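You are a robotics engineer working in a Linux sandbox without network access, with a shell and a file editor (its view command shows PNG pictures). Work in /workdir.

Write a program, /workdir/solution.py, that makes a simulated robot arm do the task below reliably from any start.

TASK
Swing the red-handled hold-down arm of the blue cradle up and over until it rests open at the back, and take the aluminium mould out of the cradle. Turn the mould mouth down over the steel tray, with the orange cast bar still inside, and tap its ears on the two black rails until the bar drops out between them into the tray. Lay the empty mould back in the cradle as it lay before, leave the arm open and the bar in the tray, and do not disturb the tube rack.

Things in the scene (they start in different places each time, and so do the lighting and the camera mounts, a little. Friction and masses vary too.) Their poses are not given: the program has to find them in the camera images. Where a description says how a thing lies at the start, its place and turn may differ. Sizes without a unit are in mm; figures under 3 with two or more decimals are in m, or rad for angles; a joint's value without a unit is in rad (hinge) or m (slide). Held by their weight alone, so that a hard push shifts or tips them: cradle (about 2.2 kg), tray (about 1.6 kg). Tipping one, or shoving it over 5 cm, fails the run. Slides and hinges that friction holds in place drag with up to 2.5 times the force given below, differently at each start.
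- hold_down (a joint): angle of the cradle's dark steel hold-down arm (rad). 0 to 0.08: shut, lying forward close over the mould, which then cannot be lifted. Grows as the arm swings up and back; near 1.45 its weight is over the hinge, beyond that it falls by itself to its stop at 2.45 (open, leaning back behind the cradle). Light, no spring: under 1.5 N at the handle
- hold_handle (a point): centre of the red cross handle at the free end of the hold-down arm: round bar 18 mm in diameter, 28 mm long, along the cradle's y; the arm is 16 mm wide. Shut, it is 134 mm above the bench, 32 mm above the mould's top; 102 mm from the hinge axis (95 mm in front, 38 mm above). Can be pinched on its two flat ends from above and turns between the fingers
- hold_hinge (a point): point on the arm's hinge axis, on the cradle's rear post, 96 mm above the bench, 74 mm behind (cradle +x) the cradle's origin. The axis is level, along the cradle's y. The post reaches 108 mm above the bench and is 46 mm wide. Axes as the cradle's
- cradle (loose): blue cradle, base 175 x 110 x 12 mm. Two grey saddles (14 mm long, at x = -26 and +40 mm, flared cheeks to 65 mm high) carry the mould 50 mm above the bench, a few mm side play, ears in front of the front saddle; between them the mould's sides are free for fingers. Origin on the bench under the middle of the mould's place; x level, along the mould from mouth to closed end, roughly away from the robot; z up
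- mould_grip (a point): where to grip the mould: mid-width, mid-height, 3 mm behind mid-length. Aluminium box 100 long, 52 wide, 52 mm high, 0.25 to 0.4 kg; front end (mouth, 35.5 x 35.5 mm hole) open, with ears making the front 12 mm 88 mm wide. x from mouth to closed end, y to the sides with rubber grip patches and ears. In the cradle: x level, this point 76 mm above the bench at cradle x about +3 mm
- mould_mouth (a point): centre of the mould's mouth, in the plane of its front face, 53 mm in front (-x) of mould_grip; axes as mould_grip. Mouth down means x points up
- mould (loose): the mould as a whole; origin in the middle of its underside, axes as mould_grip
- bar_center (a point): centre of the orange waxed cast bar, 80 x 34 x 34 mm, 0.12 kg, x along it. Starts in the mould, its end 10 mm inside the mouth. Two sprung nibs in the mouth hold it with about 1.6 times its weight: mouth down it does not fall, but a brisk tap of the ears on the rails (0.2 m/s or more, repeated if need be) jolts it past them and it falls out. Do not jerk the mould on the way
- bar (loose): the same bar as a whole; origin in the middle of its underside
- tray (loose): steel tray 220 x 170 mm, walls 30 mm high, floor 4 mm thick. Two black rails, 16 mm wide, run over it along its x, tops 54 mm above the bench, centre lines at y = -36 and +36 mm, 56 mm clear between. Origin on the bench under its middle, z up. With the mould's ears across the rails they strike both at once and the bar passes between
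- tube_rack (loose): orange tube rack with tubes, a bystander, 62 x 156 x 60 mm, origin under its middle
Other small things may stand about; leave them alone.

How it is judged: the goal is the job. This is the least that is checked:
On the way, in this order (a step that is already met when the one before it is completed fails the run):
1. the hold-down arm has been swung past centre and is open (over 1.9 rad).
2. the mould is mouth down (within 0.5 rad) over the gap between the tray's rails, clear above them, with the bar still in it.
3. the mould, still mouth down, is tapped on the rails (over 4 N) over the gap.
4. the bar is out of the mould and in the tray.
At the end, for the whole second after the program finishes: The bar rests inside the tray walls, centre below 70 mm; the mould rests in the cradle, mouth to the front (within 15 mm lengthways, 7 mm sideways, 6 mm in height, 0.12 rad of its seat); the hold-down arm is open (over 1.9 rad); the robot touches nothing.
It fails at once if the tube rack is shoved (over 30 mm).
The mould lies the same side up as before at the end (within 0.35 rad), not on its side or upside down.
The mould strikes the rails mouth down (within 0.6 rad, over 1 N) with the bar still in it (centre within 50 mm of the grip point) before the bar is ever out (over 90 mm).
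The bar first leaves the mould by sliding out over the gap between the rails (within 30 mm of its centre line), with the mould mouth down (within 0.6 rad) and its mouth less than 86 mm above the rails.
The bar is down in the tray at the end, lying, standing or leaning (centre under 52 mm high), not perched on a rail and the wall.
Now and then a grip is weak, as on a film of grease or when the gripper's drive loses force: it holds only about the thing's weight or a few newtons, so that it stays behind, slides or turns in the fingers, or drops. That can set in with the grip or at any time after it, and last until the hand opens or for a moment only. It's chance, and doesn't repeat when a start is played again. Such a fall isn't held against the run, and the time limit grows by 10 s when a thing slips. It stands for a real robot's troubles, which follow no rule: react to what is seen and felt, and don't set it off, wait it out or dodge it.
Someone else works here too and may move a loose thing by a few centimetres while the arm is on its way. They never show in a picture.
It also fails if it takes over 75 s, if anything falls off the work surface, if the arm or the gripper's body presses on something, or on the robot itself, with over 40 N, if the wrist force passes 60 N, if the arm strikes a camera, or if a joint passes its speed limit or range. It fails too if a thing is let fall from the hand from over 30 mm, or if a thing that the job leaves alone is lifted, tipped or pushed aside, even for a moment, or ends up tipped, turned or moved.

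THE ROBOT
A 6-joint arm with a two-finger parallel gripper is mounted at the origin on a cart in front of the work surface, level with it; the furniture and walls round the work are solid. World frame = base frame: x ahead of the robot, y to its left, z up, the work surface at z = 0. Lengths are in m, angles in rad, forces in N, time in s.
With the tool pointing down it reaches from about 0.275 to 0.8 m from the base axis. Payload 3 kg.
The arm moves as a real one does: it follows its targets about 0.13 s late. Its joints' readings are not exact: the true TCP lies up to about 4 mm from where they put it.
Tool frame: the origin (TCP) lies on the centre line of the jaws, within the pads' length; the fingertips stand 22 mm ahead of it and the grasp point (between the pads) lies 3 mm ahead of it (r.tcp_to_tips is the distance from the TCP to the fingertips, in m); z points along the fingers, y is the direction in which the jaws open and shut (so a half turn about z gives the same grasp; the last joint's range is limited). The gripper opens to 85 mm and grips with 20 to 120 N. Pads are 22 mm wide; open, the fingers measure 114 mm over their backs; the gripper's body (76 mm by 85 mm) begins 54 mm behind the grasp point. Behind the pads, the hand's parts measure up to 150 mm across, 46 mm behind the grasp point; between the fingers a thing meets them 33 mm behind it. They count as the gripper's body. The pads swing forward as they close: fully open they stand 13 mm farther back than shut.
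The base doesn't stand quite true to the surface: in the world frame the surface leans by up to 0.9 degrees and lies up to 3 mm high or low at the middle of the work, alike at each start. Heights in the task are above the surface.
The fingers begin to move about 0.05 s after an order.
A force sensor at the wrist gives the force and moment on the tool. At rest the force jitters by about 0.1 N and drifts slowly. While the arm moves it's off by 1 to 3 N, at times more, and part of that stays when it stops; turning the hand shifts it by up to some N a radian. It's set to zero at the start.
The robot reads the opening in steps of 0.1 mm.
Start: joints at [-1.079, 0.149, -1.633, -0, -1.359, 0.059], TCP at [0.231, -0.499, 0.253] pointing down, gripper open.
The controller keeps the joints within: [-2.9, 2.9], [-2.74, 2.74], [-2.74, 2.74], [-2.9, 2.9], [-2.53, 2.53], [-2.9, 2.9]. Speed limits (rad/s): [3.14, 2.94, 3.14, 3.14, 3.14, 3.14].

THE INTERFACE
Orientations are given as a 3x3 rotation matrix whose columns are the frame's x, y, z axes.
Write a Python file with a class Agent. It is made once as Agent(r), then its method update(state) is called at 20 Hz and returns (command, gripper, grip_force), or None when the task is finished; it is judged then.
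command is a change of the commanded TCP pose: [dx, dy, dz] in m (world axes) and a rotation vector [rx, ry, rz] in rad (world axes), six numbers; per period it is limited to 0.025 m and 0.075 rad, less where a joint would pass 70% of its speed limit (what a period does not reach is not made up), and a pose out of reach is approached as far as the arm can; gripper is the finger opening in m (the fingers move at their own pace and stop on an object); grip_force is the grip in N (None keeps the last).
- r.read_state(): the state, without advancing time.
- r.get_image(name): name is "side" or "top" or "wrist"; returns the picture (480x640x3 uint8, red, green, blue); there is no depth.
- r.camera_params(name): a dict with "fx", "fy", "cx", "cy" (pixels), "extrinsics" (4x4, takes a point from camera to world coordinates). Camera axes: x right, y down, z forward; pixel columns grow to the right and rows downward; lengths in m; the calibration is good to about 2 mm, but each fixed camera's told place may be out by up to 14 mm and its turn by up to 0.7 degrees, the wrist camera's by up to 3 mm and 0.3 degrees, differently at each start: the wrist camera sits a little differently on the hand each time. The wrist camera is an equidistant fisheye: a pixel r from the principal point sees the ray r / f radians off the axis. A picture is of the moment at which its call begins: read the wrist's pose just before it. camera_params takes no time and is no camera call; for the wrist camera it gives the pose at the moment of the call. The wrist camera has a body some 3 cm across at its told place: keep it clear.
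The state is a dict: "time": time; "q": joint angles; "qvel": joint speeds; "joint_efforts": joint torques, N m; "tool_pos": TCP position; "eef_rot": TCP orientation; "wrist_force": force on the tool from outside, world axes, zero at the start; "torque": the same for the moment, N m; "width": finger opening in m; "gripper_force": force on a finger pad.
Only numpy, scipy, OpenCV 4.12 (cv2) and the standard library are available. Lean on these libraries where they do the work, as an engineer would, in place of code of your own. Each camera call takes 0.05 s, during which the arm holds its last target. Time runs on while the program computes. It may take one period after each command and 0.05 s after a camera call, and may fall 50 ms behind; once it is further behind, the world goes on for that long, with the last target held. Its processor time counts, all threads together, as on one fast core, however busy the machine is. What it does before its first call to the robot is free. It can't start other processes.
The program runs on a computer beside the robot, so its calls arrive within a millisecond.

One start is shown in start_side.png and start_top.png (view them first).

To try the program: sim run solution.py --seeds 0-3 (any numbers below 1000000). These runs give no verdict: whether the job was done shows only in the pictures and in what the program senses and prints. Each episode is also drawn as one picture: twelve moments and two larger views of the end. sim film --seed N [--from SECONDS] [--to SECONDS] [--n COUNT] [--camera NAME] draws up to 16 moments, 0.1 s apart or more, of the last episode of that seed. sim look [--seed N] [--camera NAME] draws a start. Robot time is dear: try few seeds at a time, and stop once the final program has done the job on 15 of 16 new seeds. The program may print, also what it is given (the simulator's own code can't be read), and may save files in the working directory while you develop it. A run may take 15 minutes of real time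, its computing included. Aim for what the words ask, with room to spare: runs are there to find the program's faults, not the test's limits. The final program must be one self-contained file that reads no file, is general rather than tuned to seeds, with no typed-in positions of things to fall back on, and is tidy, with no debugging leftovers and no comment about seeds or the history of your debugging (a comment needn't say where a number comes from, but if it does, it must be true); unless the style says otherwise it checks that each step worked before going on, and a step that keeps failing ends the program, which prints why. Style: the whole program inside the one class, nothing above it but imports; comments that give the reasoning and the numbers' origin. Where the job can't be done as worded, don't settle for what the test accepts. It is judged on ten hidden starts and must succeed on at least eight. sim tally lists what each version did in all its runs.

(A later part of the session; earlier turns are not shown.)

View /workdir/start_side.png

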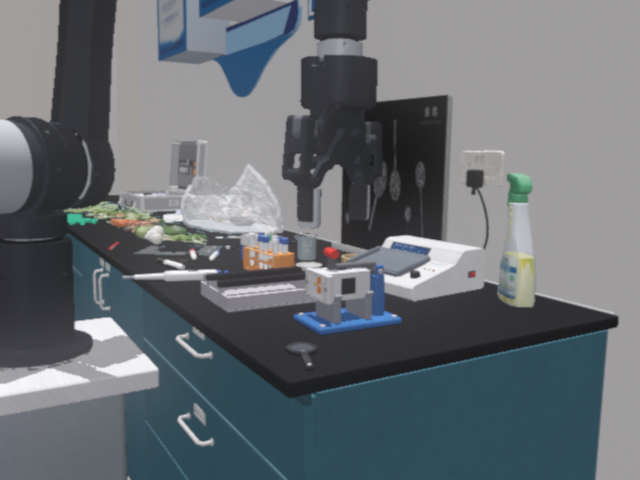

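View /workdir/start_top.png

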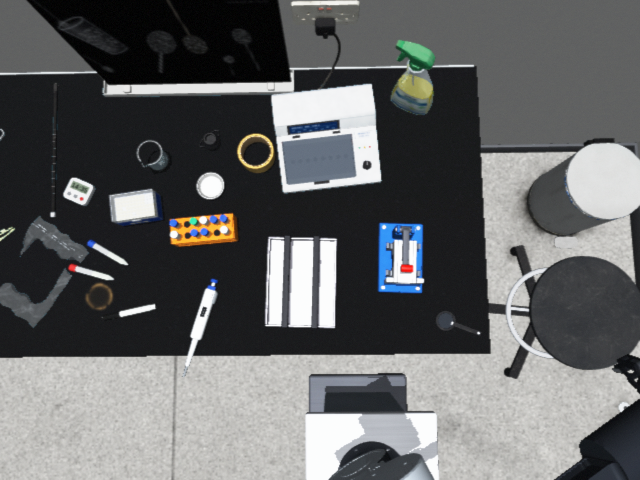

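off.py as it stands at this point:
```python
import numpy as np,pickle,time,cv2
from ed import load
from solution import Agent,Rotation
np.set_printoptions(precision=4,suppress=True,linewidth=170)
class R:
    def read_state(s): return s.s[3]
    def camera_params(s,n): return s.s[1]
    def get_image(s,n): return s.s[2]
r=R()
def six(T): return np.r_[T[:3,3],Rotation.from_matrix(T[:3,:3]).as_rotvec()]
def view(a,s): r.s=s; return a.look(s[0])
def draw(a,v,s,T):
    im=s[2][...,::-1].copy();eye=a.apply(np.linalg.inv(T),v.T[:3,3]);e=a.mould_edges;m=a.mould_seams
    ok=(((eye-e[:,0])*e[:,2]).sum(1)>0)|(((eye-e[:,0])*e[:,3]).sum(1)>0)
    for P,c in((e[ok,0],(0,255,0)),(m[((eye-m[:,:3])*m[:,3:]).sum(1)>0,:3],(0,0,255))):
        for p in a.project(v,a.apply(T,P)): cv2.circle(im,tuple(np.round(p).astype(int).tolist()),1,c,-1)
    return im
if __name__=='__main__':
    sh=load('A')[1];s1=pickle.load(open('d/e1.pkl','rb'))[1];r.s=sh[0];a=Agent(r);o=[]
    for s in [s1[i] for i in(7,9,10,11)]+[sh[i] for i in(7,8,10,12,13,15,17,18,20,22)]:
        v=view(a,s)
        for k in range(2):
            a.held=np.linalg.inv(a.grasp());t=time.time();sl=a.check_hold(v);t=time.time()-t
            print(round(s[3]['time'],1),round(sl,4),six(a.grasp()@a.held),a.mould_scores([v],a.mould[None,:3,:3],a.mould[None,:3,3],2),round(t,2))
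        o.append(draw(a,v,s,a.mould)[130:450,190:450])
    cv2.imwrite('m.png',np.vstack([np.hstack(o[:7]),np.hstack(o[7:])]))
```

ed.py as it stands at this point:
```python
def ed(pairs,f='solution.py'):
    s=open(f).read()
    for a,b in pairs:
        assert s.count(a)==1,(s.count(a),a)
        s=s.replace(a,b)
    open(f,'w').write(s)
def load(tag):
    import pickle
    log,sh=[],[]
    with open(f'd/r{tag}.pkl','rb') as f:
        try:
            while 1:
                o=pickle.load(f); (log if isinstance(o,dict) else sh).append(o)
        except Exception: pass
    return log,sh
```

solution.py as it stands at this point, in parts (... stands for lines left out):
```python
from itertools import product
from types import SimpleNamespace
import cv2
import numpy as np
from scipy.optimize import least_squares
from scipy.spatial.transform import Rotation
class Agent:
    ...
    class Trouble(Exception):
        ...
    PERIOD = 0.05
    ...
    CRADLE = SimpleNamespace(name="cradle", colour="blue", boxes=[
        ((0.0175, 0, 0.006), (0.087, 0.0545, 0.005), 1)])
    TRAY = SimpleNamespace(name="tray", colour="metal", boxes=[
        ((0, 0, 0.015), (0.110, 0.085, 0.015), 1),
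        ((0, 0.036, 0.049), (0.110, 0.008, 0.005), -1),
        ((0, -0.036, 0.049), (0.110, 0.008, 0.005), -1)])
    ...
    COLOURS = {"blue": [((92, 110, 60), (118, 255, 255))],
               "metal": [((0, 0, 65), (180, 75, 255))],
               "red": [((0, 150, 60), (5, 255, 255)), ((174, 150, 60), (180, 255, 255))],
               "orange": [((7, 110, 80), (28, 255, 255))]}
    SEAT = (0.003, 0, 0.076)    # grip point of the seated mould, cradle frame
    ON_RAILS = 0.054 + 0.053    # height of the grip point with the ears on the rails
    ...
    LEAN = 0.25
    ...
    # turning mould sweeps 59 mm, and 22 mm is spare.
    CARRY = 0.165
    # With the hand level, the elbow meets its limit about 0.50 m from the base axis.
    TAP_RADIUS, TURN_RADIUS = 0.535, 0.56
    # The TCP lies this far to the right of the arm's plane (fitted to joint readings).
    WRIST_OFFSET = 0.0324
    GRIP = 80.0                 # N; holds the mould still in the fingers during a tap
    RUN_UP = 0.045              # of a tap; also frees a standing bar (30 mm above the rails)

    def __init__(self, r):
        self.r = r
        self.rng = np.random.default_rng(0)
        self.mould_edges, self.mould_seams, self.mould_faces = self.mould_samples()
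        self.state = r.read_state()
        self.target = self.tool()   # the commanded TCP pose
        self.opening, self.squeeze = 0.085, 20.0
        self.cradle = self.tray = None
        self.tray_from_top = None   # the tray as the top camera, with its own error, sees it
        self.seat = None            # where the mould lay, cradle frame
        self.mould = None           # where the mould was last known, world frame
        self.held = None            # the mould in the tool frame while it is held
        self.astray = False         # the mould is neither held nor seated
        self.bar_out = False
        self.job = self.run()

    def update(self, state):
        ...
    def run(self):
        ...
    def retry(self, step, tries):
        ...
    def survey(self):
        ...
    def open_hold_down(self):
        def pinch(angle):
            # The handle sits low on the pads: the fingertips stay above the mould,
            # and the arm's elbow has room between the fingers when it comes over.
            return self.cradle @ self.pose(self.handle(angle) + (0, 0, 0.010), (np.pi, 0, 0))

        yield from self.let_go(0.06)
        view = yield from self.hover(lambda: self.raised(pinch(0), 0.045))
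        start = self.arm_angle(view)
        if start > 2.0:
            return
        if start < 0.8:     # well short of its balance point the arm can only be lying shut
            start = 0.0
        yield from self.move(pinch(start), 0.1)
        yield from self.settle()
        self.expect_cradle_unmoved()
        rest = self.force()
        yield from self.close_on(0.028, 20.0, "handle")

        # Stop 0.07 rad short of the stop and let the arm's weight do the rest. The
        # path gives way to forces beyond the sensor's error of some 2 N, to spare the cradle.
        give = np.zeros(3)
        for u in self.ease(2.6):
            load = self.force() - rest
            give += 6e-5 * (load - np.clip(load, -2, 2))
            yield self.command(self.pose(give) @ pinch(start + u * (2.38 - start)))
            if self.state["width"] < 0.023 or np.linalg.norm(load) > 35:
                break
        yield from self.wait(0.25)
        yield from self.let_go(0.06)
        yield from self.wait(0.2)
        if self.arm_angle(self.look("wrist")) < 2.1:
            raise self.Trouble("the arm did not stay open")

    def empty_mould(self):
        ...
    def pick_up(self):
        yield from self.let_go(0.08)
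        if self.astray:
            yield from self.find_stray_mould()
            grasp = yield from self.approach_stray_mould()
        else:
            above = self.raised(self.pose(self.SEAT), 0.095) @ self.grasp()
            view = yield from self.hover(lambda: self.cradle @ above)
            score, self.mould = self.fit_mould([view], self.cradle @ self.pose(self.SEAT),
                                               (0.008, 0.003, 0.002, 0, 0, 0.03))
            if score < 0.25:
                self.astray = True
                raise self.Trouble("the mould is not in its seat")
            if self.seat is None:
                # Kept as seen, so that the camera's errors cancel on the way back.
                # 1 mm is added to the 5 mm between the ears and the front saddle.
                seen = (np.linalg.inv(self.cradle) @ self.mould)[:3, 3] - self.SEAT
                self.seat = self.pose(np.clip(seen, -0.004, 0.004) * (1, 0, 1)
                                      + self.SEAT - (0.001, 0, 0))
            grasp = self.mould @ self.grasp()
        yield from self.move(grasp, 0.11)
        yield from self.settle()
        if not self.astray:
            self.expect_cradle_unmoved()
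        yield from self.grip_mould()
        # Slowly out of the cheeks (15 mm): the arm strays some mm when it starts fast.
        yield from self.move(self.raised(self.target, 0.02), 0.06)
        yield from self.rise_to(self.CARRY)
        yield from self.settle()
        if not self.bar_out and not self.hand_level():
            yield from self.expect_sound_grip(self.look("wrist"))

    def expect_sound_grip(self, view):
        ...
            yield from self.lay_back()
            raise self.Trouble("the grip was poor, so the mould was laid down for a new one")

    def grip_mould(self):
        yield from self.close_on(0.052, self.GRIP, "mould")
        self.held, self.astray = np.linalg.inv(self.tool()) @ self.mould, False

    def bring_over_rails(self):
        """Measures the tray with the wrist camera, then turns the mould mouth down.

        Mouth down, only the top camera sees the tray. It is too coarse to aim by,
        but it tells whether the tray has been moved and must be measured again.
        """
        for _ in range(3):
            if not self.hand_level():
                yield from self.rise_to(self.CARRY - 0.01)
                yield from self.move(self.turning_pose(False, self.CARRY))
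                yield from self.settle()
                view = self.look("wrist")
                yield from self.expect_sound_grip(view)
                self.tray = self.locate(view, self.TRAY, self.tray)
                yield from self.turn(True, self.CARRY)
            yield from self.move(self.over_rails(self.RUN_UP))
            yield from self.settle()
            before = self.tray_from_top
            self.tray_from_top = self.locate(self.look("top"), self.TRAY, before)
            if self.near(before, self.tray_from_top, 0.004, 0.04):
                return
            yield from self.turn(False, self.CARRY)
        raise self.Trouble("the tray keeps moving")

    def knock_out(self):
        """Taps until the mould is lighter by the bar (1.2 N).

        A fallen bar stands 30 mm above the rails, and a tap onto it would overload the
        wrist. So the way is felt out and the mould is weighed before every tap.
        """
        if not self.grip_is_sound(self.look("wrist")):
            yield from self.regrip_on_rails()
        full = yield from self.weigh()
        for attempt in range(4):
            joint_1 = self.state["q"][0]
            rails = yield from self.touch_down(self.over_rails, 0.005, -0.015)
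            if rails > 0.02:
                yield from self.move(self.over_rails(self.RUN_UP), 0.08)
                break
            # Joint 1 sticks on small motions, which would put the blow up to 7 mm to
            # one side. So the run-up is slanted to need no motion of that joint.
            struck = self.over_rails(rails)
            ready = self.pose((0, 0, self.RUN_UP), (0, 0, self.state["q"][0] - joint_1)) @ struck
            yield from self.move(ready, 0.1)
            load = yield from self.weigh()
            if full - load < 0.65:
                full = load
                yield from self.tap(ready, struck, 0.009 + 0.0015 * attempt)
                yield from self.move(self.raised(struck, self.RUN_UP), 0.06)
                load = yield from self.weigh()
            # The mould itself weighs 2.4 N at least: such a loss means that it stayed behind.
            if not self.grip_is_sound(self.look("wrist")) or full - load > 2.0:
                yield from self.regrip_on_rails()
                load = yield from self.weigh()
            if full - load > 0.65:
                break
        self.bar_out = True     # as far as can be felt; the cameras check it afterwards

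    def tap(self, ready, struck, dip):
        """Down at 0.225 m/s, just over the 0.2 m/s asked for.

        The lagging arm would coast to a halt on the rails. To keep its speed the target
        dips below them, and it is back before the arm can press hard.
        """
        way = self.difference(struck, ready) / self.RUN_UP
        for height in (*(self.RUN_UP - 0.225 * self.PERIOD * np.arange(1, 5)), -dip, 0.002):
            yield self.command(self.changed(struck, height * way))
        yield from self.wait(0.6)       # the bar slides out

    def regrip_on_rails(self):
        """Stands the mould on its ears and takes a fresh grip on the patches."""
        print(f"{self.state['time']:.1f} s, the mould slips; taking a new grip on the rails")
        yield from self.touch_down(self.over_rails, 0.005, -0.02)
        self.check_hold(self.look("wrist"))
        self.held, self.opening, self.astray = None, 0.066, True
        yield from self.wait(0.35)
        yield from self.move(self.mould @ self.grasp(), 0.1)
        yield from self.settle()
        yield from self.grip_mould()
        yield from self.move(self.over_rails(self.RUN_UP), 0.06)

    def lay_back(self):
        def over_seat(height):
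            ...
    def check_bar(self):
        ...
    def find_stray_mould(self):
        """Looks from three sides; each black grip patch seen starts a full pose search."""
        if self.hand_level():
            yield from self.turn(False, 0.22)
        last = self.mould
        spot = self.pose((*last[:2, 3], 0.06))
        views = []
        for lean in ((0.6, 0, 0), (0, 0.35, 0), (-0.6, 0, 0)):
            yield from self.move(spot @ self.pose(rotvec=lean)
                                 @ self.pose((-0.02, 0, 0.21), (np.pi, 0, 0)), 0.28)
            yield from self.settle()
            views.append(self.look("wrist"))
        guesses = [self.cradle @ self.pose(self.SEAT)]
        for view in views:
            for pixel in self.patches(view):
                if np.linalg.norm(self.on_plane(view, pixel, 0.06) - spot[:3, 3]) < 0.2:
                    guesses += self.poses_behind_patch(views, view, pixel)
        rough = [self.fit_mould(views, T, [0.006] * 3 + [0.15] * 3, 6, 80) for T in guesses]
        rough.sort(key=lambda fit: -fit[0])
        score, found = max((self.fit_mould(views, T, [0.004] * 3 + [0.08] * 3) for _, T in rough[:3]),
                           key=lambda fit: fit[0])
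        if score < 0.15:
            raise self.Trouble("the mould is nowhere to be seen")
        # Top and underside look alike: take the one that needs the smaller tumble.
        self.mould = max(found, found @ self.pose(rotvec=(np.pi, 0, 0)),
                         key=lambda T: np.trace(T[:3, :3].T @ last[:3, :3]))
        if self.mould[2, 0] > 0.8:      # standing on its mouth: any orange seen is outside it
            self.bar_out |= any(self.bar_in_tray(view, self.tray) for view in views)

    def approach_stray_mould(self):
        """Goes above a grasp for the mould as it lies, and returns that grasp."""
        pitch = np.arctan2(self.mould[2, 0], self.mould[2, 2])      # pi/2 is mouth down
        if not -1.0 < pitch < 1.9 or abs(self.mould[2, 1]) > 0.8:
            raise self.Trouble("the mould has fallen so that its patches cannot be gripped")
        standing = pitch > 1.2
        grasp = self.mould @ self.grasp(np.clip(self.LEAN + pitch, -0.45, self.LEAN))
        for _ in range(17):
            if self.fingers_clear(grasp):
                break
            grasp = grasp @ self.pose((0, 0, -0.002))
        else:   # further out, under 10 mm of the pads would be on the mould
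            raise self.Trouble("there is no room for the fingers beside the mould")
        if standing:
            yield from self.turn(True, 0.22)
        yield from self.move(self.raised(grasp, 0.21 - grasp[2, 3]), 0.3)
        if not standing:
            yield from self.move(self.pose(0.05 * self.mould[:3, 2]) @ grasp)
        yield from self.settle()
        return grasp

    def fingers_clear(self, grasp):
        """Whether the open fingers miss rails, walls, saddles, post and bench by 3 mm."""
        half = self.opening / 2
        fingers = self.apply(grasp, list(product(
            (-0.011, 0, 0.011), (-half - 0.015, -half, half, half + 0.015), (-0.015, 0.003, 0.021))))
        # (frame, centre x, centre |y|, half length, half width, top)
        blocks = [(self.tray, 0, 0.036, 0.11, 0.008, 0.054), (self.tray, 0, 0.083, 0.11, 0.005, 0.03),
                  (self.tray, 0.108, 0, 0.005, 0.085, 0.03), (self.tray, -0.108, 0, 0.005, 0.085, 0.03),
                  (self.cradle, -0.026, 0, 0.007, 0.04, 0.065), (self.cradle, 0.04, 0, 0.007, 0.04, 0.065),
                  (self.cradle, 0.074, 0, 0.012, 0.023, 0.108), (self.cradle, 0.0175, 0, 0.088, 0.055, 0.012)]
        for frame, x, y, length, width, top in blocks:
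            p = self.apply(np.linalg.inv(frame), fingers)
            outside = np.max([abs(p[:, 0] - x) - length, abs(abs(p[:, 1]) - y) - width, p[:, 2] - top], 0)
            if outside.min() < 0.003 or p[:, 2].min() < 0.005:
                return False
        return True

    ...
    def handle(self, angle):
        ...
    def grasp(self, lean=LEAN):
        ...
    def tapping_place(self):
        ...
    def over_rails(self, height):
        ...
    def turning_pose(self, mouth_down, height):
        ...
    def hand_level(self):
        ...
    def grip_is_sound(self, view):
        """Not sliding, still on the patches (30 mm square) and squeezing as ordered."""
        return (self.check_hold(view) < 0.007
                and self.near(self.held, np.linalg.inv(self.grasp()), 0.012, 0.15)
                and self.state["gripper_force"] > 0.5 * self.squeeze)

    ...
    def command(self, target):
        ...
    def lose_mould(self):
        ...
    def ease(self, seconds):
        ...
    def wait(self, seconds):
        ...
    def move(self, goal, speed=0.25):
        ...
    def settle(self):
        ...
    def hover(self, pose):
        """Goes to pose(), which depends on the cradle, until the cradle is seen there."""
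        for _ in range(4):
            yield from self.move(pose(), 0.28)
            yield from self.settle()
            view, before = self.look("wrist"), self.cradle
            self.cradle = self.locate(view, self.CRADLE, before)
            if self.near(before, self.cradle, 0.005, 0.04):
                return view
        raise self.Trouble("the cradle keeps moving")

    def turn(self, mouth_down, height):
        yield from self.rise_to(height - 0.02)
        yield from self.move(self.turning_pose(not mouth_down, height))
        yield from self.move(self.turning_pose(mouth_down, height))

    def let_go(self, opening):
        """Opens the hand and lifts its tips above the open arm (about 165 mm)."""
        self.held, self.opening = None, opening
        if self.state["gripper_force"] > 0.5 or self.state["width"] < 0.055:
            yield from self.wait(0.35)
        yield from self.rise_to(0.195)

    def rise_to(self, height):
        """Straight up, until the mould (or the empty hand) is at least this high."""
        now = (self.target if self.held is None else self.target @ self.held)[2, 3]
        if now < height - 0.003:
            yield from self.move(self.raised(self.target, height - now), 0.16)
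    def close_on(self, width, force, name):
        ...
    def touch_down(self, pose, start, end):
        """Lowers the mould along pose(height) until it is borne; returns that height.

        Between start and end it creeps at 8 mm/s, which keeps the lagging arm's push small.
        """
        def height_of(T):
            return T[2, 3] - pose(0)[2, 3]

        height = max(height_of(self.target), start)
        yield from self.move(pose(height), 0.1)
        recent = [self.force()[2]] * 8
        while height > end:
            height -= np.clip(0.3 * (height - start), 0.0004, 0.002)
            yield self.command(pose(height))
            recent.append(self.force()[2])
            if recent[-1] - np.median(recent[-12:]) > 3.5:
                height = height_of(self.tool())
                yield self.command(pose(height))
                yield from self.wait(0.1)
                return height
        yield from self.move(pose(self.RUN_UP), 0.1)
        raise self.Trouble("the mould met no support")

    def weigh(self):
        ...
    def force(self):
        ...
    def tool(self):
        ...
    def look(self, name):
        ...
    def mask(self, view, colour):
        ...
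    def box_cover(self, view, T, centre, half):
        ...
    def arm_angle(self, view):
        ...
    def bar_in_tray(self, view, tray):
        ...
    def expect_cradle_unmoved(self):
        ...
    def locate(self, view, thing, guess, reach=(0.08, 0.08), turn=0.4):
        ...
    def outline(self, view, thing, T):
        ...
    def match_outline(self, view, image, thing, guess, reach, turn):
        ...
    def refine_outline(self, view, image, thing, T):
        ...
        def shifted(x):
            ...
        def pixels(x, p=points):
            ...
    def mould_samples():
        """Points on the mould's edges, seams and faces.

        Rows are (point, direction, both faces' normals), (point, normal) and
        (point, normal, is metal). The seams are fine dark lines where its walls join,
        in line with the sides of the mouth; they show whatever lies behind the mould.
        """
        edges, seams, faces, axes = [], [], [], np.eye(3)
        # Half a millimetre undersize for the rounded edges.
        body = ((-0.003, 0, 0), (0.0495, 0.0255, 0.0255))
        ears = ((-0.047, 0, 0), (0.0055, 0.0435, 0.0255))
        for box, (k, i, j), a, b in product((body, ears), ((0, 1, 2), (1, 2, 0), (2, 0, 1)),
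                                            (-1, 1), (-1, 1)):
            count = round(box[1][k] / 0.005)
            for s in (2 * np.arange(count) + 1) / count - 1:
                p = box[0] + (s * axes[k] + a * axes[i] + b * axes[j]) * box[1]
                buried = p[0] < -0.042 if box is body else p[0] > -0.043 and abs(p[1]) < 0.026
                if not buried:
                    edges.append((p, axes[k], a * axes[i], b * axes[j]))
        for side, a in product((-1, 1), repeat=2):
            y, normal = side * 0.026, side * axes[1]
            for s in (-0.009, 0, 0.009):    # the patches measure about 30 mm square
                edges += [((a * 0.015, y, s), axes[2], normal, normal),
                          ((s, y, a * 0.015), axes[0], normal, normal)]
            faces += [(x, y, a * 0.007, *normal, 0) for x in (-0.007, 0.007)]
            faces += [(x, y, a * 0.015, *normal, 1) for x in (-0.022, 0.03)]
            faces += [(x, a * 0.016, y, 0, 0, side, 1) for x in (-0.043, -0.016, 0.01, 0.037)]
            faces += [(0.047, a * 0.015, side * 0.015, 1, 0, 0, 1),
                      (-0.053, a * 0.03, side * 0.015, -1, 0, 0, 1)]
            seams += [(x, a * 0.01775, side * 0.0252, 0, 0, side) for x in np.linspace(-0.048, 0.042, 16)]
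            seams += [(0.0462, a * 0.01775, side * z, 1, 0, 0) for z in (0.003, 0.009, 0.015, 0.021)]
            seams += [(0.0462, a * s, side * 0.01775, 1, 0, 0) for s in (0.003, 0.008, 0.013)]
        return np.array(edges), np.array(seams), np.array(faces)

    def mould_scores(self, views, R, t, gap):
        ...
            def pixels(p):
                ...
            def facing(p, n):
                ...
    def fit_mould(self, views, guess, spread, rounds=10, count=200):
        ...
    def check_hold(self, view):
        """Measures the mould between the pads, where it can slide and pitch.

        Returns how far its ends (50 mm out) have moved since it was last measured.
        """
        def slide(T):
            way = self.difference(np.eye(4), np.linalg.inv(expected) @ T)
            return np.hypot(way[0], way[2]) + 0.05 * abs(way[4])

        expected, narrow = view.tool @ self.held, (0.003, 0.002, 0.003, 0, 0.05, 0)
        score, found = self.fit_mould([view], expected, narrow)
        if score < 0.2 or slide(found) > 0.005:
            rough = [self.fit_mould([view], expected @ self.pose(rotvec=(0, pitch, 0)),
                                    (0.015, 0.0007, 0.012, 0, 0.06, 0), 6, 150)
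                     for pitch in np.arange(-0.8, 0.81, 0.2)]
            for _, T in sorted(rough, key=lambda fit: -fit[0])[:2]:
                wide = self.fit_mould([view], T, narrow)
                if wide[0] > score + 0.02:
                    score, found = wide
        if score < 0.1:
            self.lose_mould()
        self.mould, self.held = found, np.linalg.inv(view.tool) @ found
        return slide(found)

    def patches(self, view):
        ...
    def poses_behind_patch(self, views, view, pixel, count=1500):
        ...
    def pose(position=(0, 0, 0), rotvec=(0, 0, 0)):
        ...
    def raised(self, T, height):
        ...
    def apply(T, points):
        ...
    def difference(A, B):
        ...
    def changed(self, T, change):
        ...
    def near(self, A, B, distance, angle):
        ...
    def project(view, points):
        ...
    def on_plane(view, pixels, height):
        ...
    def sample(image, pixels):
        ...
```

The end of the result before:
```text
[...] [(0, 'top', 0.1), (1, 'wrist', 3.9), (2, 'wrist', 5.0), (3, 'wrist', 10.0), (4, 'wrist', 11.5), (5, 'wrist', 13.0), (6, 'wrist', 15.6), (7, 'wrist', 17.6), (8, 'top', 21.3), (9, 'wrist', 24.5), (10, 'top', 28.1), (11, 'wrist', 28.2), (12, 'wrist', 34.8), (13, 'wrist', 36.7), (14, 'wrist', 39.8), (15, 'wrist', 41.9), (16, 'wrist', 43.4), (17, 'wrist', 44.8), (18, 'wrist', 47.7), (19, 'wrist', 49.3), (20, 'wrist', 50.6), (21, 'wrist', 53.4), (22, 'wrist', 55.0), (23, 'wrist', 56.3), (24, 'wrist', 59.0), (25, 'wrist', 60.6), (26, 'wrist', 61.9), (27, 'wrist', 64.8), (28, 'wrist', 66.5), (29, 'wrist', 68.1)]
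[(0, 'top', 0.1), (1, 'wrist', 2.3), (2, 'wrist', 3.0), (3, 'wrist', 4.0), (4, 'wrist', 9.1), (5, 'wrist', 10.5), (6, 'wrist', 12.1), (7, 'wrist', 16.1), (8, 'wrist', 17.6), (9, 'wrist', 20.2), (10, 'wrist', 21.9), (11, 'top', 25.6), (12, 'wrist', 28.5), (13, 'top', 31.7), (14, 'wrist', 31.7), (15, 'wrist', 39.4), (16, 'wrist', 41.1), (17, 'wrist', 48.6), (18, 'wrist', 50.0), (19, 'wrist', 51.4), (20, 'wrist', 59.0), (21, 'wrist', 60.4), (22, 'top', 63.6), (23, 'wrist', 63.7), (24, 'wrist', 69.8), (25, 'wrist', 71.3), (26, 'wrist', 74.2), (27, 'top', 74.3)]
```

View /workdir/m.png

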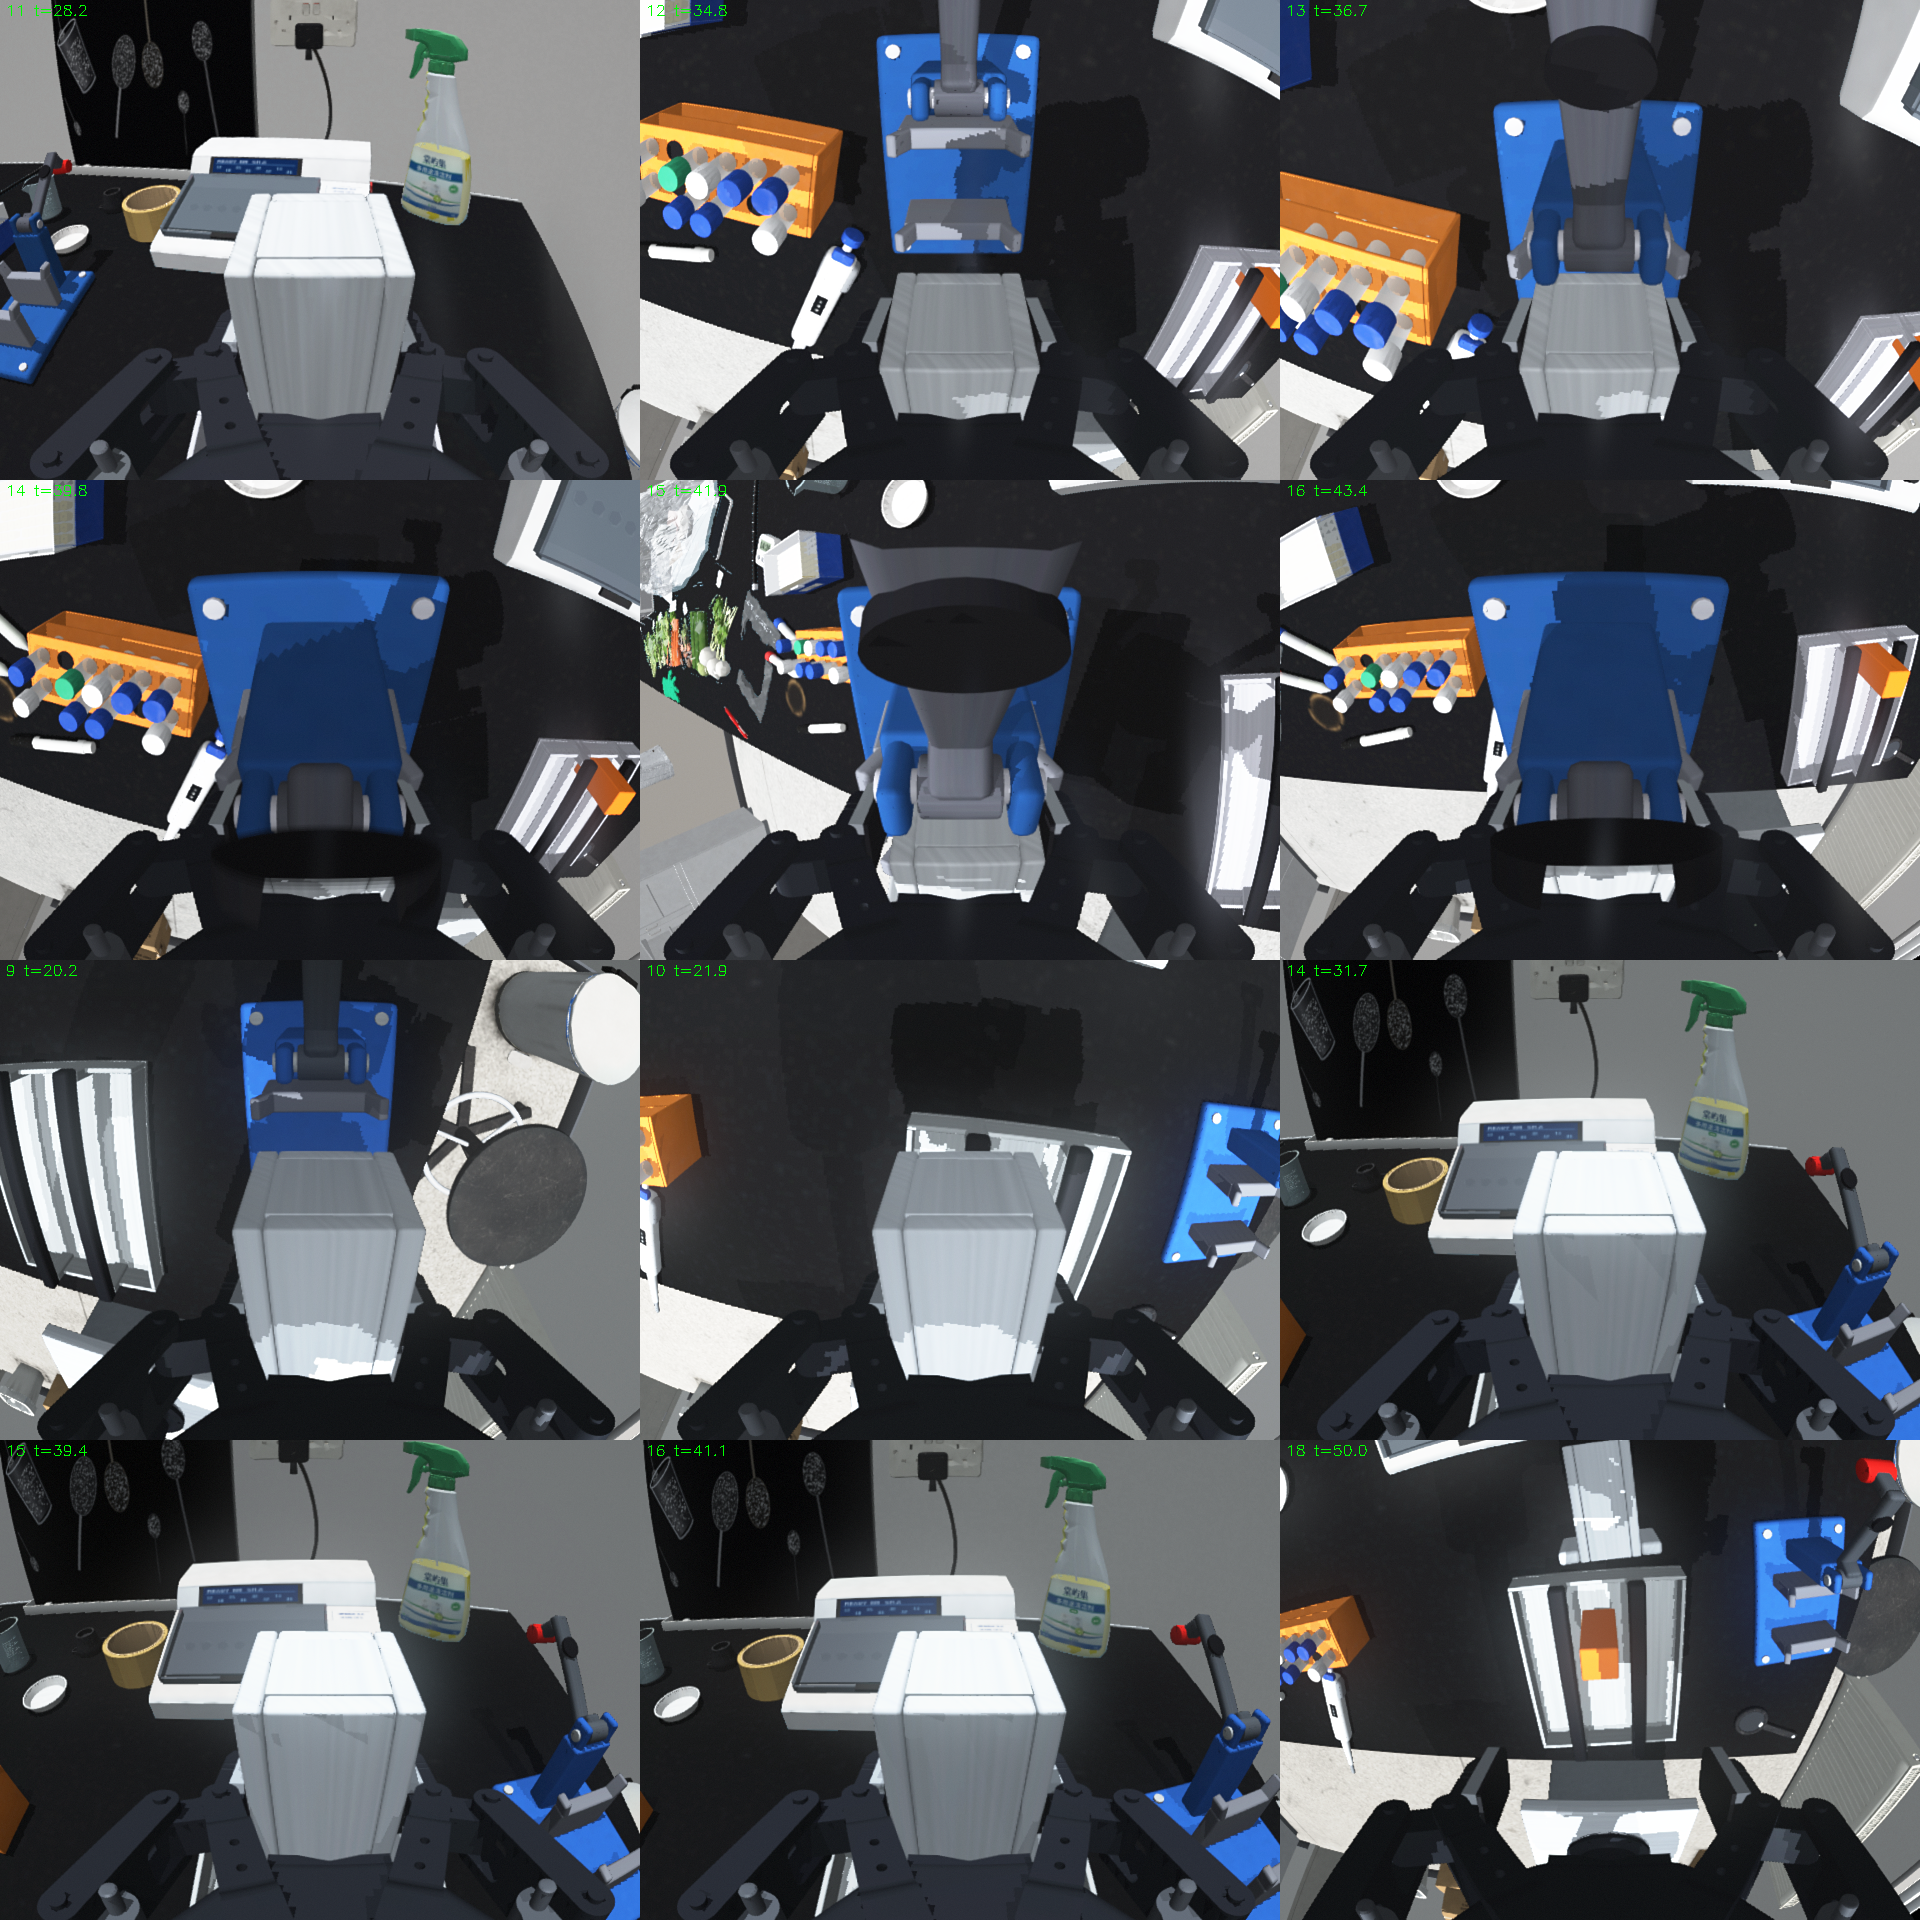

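```bash
cd /workdir; cat > cal.py <<'E'
from off import *
r.s=load('841')[1][0];a=Agent(r);V=[]
for tag in '826 075 337 320 584 585 841 354 509 506 210 854'.split():
    for i,s in enumerate(load(tag)[1]):
        if s[0]=='wrist' and s[3]['gripper_force']>60 and s[3]['tool_pos'][2]>.135 and s[3]['time']<40 and not(tag=='210' and i>8): V.append((tag,i,view(a,s)))
G=np.linalg.inv(a.grasp())
def fits(p): return [a.fit_mould([v],v.tool@G,(.003,.002,.003,0,p,0)) for _,_,v in V]
def rep():
    F=fits(.05);o={}
    for (t,i,v),(s,T) in zip(V,F): o.setdefault(t,[]).append(round(float(six(np.linalg.inv(v.tool@G)@T)[4]),3))
    for t in o: print(t,o[t])
    print(np.mean([f[0] for f in F]),min(f[0] for f in F))
rep()
if __name__=='__main__':
  for it in range(2):
    F=fits(0);E,S=a.mould_edges.copy(),a.mould_seams.copy()
    def sc(): return np.mean([a.mould_scores([v],T[None,:3,:3],T[None,:3,3],2)[0] for (_,_,v),(s,T) in zip(V,F)])
    top=S[:,5]>0;end=(S[:,3]>0)&(abs(S[:,1])>.015);cr=(S[:,3]>0)&~end;P=E[:,0]
    for name,arr,m,ax,sym in[('topseam y','s',top,1,1),('endseam y','s',end,1,1),('upper cross z','s',cr&(S[:,2]>0),2,0),('lower cross z','s',cr&(S[:,2]<0),2,0),
        ('top side y','e',(E[:,1,0]>0)&(P[:,2]>.02),1,1),('end side y','e',(E[:,1,2]>0)&(P[:,0]>.04),1,1),('crease x','e',(E[:,1,1]>0)&(P[:,0]>.04)&(P[:,2]>0),0,0),('low edge x','e',(E[:,1,1]>0)&(P[:,0]>.04)&(P[:,2]<0),0,0)]:
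        o=[];ds=np.arange(-2,2.1,.5)*(2 if 'cross' in name else 1)
        for d in ds:
            a.mould_edges,a.mould_seams=E.copy(),S.copy();X=a.mould_seams if arr=='s' else a.mould_edges[:,0]
            X[m,ax]+=d*1e-3*(np.sign(X[m,ax]) if sym else 1);o.append(sc())
        print(name,ds[np.argmax(o)],np.array(o))
    break
E
OMP_NUM_THREADS=1 python3 cal.py; python3 -c "
from ed import load;import cv2,numpy as np
sh=load('506')[1]
cv2.imwrite('m.png',np.hstack([cv2.resize(sh[i][2][170:430,220:440,::-1],None,fx=4,fy=4,interpolation=2) for i in(10,15)]))"
```

View /workdir/m.png

```text
826 [0.003, 0.001, -0.012, -0.014, -0.0]
075 [0.014, 0.001, 0.005, 0.007, 0.016]
337 [0.019, -0.02, -0.006, -0.003, -0.004, 0.014]
320 [0.034, 0.025, 0.025, 0.037]
584 [0.018, 0.012, -0.01, 0.003, 0.018]
585 [-0.003, -0.034, -0.02, -0.023, -0.003]
841 [-0.001, -0.014, -0.024, -0.019, -0.023, -0.001]
354 [0.007, 0.017, -0.015, -0.015, 0.009]
509 [0.019, 0.012, 0.012, -0.017, -0.006, 0.011]
506 [0.015, -0.037, -0.04, -0.101, -0.014]
210 [0.011]
854 [-0.01, 0.005, -0.008, -0.011, 0.012]
0.3506685956981873 0.21823092255318452
topseam y 0.0 [0.286  0.3007 0.3264 0.3446 0.3468 0.3268 0.3141 0.3047 0.3024]
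endseam y 0.5 [0.2563 0.2635 0.2844 0.3194 0.3468 0.3527 0.3377 0.3036 0.2708]
upper cross z 0.0 [0.3155 0.3197 0.3322 0.3389 0.3468 0.341  0.3282 0.3229 0.3187]
lower cross z -3.0 [0.3482 0.3484 0.3481 0.3477 0.3468 0.3454 0.3437 0.3427 0.3422]
top side y 0.0 [0.3349 0.3361 0.3397 0.3444 0.3468 0.3449 0.3398 0.336  0.3345]
end side y 0.0 [0.2836 0.3009 0.3264 0.3424 0.3468 0.3412 0.3218 0.2996 0.2905]
crease x 0.0 [0.3312 0.3385 0.3433 0.3451 0.3468 0.3461 0.3429 0.3389 0.3338]
low edge x 0.0 [0.3245 0.3317 0.3414 0.3466 0.3468 0.3438 0.3378 0.3297 0.3235]
```

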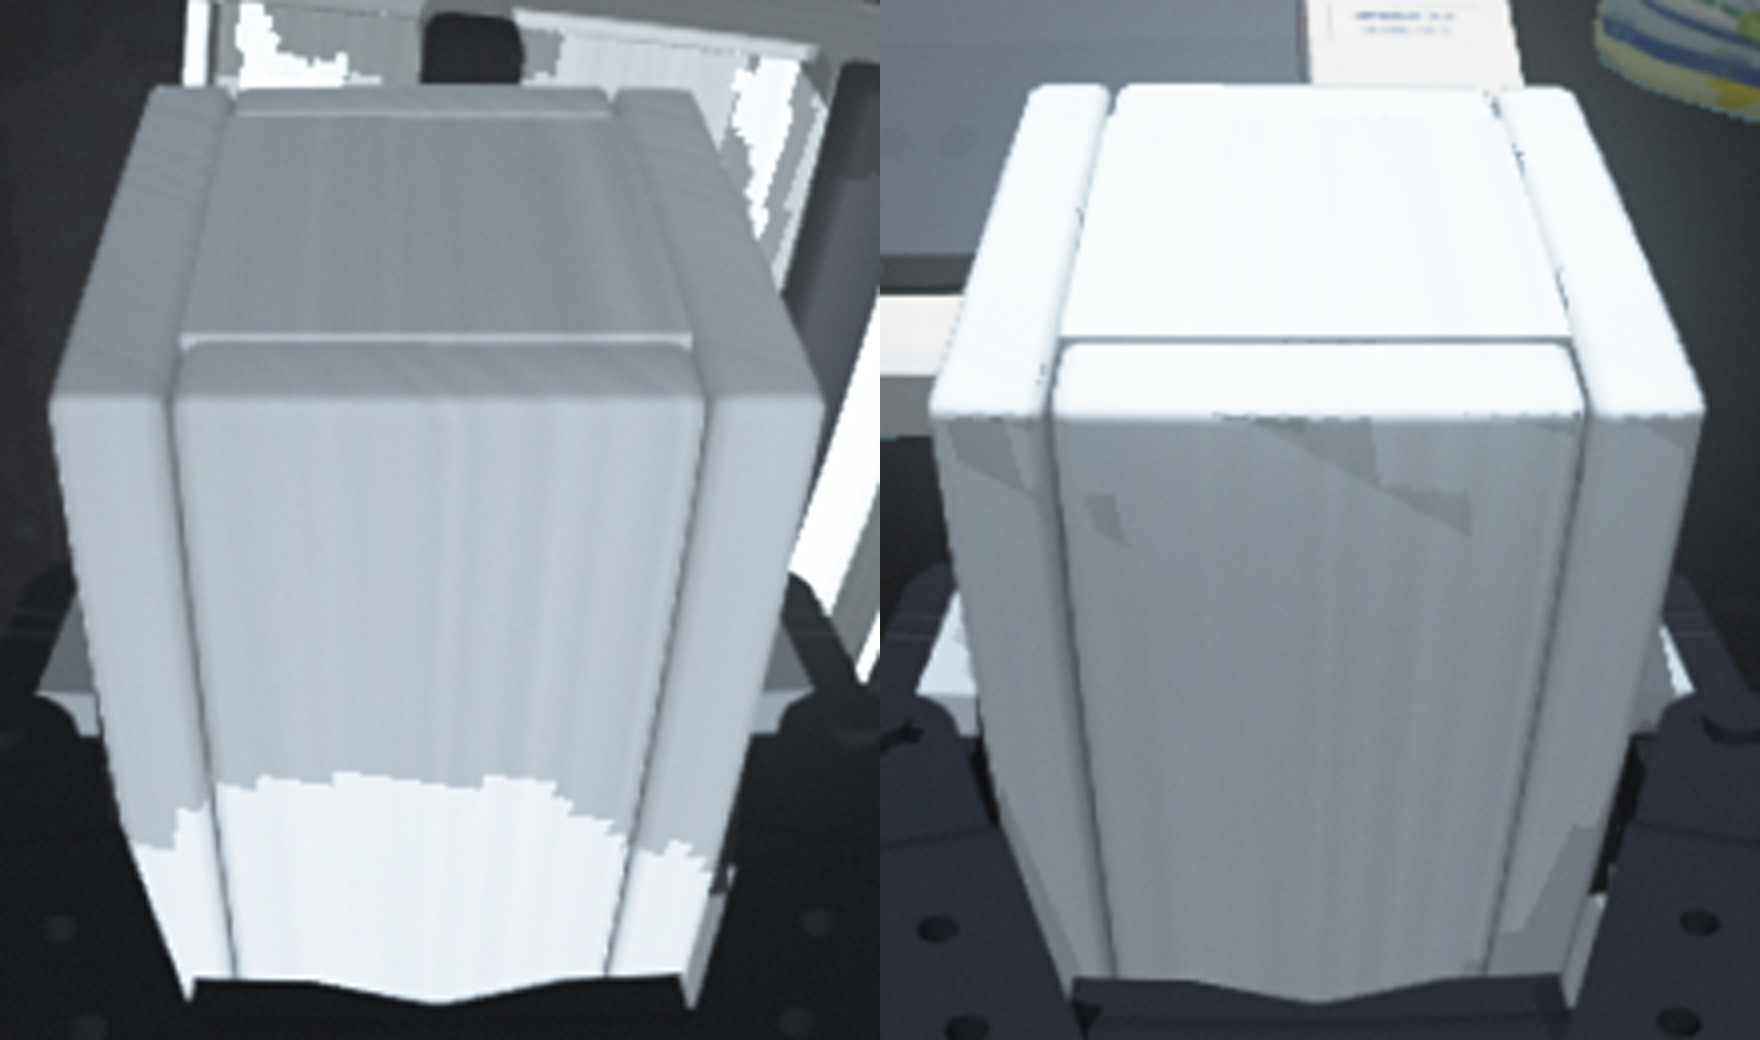

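```bash
cd /workdir; python3 - <<'E'
from ed import ed
s=open('solution.py').read()
def block(a,b): return s[s.index(a):s.index(b)]
ed([
("(0.0462, a * 0.01775, side * z","(0.0465, a * 0.0179, side * z"),
("[(0.0462, a * s, side * 0.01775, 1, 0, 0) for s in (0.003, 0.008, 0.013)]","[(0.0465, a * (s + side * 0.002), 0.01775, 1, 0, 0) for s in (0.004, 0.012)]"),
(block("        expected, narrow = view.tool","        if score < 0.1:"),'''        def clearly_better(old, new):
            return new if new[0] > old[0] + 0.025 else old

        # Pitch is the least certain, so a change of it has to earn its place.
        expected, narrow = view.tool @ self.held, (0.003, 0.002, 0.003, 0, 0.06, 0)
        fit = clearly_better(self.fit_mould([view], expected, (0.002, 0.002, 0.002, 0, 0, 0), 8, 100),
                             self.fit_mould([view], expected, narrow))
        if fit[0] < 0.2 or slide(fit[1]) > 0.005:
            rough = [self.fit_mould([view], self.raised(expected, -drop) @ self.pose(rotvec=(0, pitch, 0)),
                                    (0.009, 0.0007, 0.009, 0, 0.08, 0), 5, 100)
                     for drop in (0.005, 0.022, 0.04) for pitch in np.linspace(-0.75, 0.75, 7)]
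            for _, T in sorted(rough, key=lambda fit: -fit[0])[:3]:
                fit = clearly_better(fit, self.fit_mould([view], T, narrow))
        score, found = fit
'''),
(block("    def bring_over_rails","    def tap("),'''    def bring_over_rails(self):
        """Measures the tray with the wrist camera, then turns the mould mouth down.

        Mouth down, only the top camera sees the tray. It is too coarse to aim by,
        but it tells whether the tray has been moved and must be measured again.
        """
        for _ in range(3):
            if not self.hand_level():
                yield from self.rise_to(self.CARRY - 0.01)
                lookout = self.turning_pose(False, self.CARRY)
                lookout[:2, 3] = self.tray[:2, 3]   # further out, the mould would hide the tray
                yield from self.move(lookout)
                yield from self.settle()
                view = self.look("wrist")
                yield from self.expect_sound_grip(view)
                self.tray = self.locate(view, self.TRAY, self.tray)
                yield from self.turn(True, self.CARRY)
            yield from self.move(self.over_rails(self.RUN_UP))
            yield from self.settle()
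            before = self.tray_from_top
            seen = self.tray_from_top = self.locate(self.look("top"), self.TRAY, before)
            if (self.near(seen, before, 0.004, 0.04)
                    or np.linalg.norm((seen - self.tray)[:2, 3] - self.top_error) < 0.007):
                return
            yield from self.turn(False, self.CARRY)
        raise self.Trouble("the tray keeps moving")

    def knock_out(self):
        """Taps until the mould is lighter by the bar (1.2 N).

        A fallen bar stands 30 mm above the rails, and a tap onto it would overload the
        wrist. So the way is felt out and the mould is weighed before every tap.
        """
        sound = self.grip_is_sound(self.look("wrist"))
        full = yield from self.weigh()
        for attempt in range(4):
            joint_1 = self.state["q"][0]
            rails = yield from self.touch_down(self.over_rails, 0.005, -0.015)
            if not (self.grip_is_sound(self.look("wrist")) and sound):
                yield from self.regrip_standing()
                sound, load = True, (yield from self.weigh())
            elif rails is None:
                raise self.Trouble("the mould did not meet the rails")
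            elif rails > 0.02:
                break
            else:
                # Joint 1 sticks on small motions, which would put the blow up to 7 mm to
                # one side. So the run-up is slanted to need no motion of that joint.
                struck = self.target
                ready = self.pose((0, 0, self.RUN_UP), (0, 0, self.state["q"][0] - joint_1)) @ struck
                yield from self.move(ready, 0.1)
                load = yield from self.weigh()
                if full - load < self.HALF_BAR:
                    yield from self.tap(ready, struck, 0.009 + 0.0015 * attempt)
                    yield from self.move(self.raised(struck, self.RUN_UP), 0.06)
                    full, load = load, (yield from self.weigh())
                # The mould itself weighs 2.4 N at least: such a loss means it stayed behind.
                if full - load > 2.0 or self.squeeze_is_weak():
                    yield from self.regrip_standing()
                    load = yield from self.weigh()
            if full - load > self.HALF_BAR:
                break
            full = max(full, load)
        self.bar_out = True     # as far as can be felt; the cameras check it afterwards
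        self.check_hold(self.look("wrist"))

'''),
(block("    def regrip_on_rails","        yield from self.settle()\n        view = self.look(\"wrist\")\n        self.cradle = self.locate(view, self.CRADLE, self.cradle)\n        seat"),'''    def regrip_standing(self):
        """Takes a fresh grip on a mouth-down mould, and lifts it to the run-up height."""
        print(f"{self.state['time']:.1f} s, the mould slips; taking a new grip over the tray")
        self.check_hold(self.look("wrist"))
        height = (self.mould - self.tapping_place())[2, 3]
        if height > 0.036:
            height = (yield from self.touch_down(self.over_rails, 0.005, -0.005)) or 0.0
            self.check_hold(self.look("wrist"))
        if height > 0.015:
            # It rests on the fallen bar and would topple: the fingers only just let go.
            self.opening = 0.056
            yield from self.wait(0.1)
            self.opening = 0.037
            yield from self.wait(0.3)
        else:
            self.held, self.opening, self.astray = None, 0.066, True
            yield from self.wait(0.35)
            standing = self.tapping_place()     # the rails have squared it
            standing[:3, 3] = self.mould[:3, 3]
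            self.mould = standing
            yield from self.move(standing @ self.grasp(), 0.1)
            yield from self.settle()
            yield from self.grip_mould()
        yield from self.move(self.raised(self.target, self.RUN_UP - height), 0.06)
        self.check_hold(self.look("wrist"))

    def lay_back(self):
        def over_seat(height):
            return self.raised(self.cradle @ self.seat, height) @ np.linalg.inv(self.held)

        if self.hand_level():
            yield from self.turn(False, self.CARRY)
        # At the second try, a mould caught on the cheeks (15 mm) is let slide in.
        for tolerance in (0.008, 0.018):
            yield from self.rise_to(self.CARRY - 0.01)
            view = yield from self.hover(lambda: over_seat(self.CARRY - self.SEAT[2]))
            if self.check_hold(view) > 0.007:
                yield from self.move(over_seat(self.CARRY - self.SEAT[2]))
            # Fingers that have slid off the patches would wedge in the cheeks. They
            # stop above them, and the mould settles the last few millimetres alone.
            lowest = next((height for height in np.arange(0, 0.02, 0.002)
                           if self.fingers_clear(over_seat(height), 0.06)), 0.02)
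            yield from self.move(over_seat(0.026), 0.07)
            yield from self.settle()
            self.expect_cradle_unmoved()
            height = yield from self.touch_down(over_seat, lowest + 0.004, lowest or -0.006)
            if height is None or height < min(lowest + tolerance, 0.022):
                break
        else:
            raise self.Trouble("the mould caught on the cradle above its seat")
        yield from self.let_go(0.072)
'''),
('''                and self.state["gripper_force"] > 0.5 * self.squeeze)
''','''                and not self.squeeze_is_weak())

    def squeeze_is_weak(self):
        return self.state["gripper_force"] < 0.5 * self.squeeze
'''),
('''        yield from self.move(pose(self.RUN_UP), 0.1)
        raise self.Trouble("the mould met no support")
''','''        return None
'''),
("until it is borne; returns that height.","until it is borne; returns that height or None."),
('''    def fingers_clear(self, grasp):
        """Whether the open fingers miss rails, walls, saddles, post and bench by 3 mm."""
        half = self.opening / 2
''','''    def fingers_clear(self, grasp, opening):
        """Whether the fingers miss rails, walls, saddles, post, base and bench."""
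        half = opening / 2
'''),("self.fingers_clear(grasp)","self.fingers_clear(grasp, self.opening)"),("outside.min() < 0.003","outside.min() < 0.002"),
(block('        self.held, self.opening = None, opening','        yield from self.rise_to(0.195)'),'''        self.held, self.opening = None, opening
        if not self.near(self.tool(), self.target, 0.004, 0.05):
            yield self.command(self.raised(self.tool(), 0.005))     # a move was broken off
        if self.state["width"] < 0.055:
            yield from self.wait(0.35)
            if self.state["gripper_force"] > 10:
                # The fingers' backs are jammed against something and would lift it.
                self.opening = self.state["width"] - 0.005
                yield from self.wait(0.3)
'''),
("        yield from self.rise_to(0.195)\n","        yield from self.rise_to(0.195)\n        self.opening = opening\n"),
('''        yield from self.rise_to(height - 0.02)
''','''        yield from self.rise_to(height - 0.02)
        if self.held is not None:   # a mould that has slid sweeps that much wider
            height += np.linalg.norm((self.grasp() @ self.held)[[0, 2], 3])
'''),
('''            if self.near(before, self.cradle, 0.005, 0.04):''','''            if self.top_error is None:
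                self.top_error = (before - self.cradle)[:2, 3]
            if self.near(before, self.cradle, 0.005, 0.04):'''),
("        self.seat = None  ","        self.top_error = None       # that error, as found on the cradle\n        self.seat = None  "),
("    RUN_UP = 0.045","    HALF_BAR = 0.6              # N; half the bar's weight\n    RUN_UP = 0.045"),
("if score < 0.15:","if score < 0.2:"),
('''        if self.mould[2, 0] > 0.8:      # standing on its mouth: any orange seen is outside it
            self.bar_out |= any(self.bar_in_tray(view, self.tray) for view in views)
''','''        # The fall may have freed the bar. Inside the mould it shows only through the mouth.
        sightings = sum(self.bar_in_tray(view, self.tray) for view in views)
        self.bar_out |= sightings >= (1 if self.mould[2, 0] > 0.8 else len(views))
'''),
])
E
cat > cal2.py <<'E'
from cal import *
last=None
for t,i,v in V:
    if t!=last: a.held=G;print();print(t,end=' ')
    last=t;print(round(a.check_hold(v)*1e3,1),end=' ')
for tag,i in(('156',12),('A',8),('A',18),('A',22)):
    a.held=G;v=view(a,load(tag)[1][i]);t=time.time();a.check_hold(v);print('\n',tag,six(a.grasp()@a.held),time.time()-t)
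E
OMP_NUM_THREADS=1 python3 cal2.py
```

```text
826 [0.007, 0.006, -0.012, -0.016, 0.0]
075 [0.017, 0.012, 0.01, 0.006, 0.018]
337 [0.015, 0.014, 0.005, -0.0, -0.001, 0.012]
320 [0.025, 0.026, 0.025, 0.034]
584 [0.015, 0.017, 0.004, 0.003, 0.015]
585 [-0.012, -0.027, -0.019, -0.025, -0.016]
841 [-0.003, -0.02, -0.025, -0.012, -0.023, -0.001]
354 [0.004, 0.002, -0.014, -0.013, -0.006]
509 [0.011, 0.012, 0.012, -0.02, -0.011, 0.013]
506 [0.014, 0.007, -0.005, -0.024, -0.022]
210 [-0.001]
854 [0.001, -0.013, -0.009, -0.009, -0.002]
0.3712591719534534 0.22594411987154422

826 1.5 0.1 0.4 0.2 0.4 
075 1.2 0.4 1.0 1.2 0.5 
337 0.1 0.5 1.0 0.1 0.0 0.4 
320 4.8 0.4 0.1 0.5 
584 0.1 0.0 0.4 0.1 0.3 
585 1.4 0.3 0.0 0.4 0.5 
841 1.2 1.3 0.3 1.0 1.3 1.5 
354 0.5 0.7 0.5 0.1 0.1 
509 0.1 0.6 0.8 0.5 0.2 0.6 
506 0.7 0.5 0.1 0.2 0.1 
210 1.3 
854 0.3 0.3 0.6 0.0 0.8 
 156 [-0.0359  0.0021  0.0013 -0.     -0.0428 -0.    ] 1.1435184478759766

 A [ 0.0006  0.0031 -0.0036 -0.      0.      0.    ] 0.15987253189086914

 A [-0.0068  0.003   0.0003  0.     -0.2728  0.    ] 0.8072285652160645

 A [-0.0043  0.0028 -0.0066 -0.     -0.3553 -0.    ] 0.9830617904663086
```

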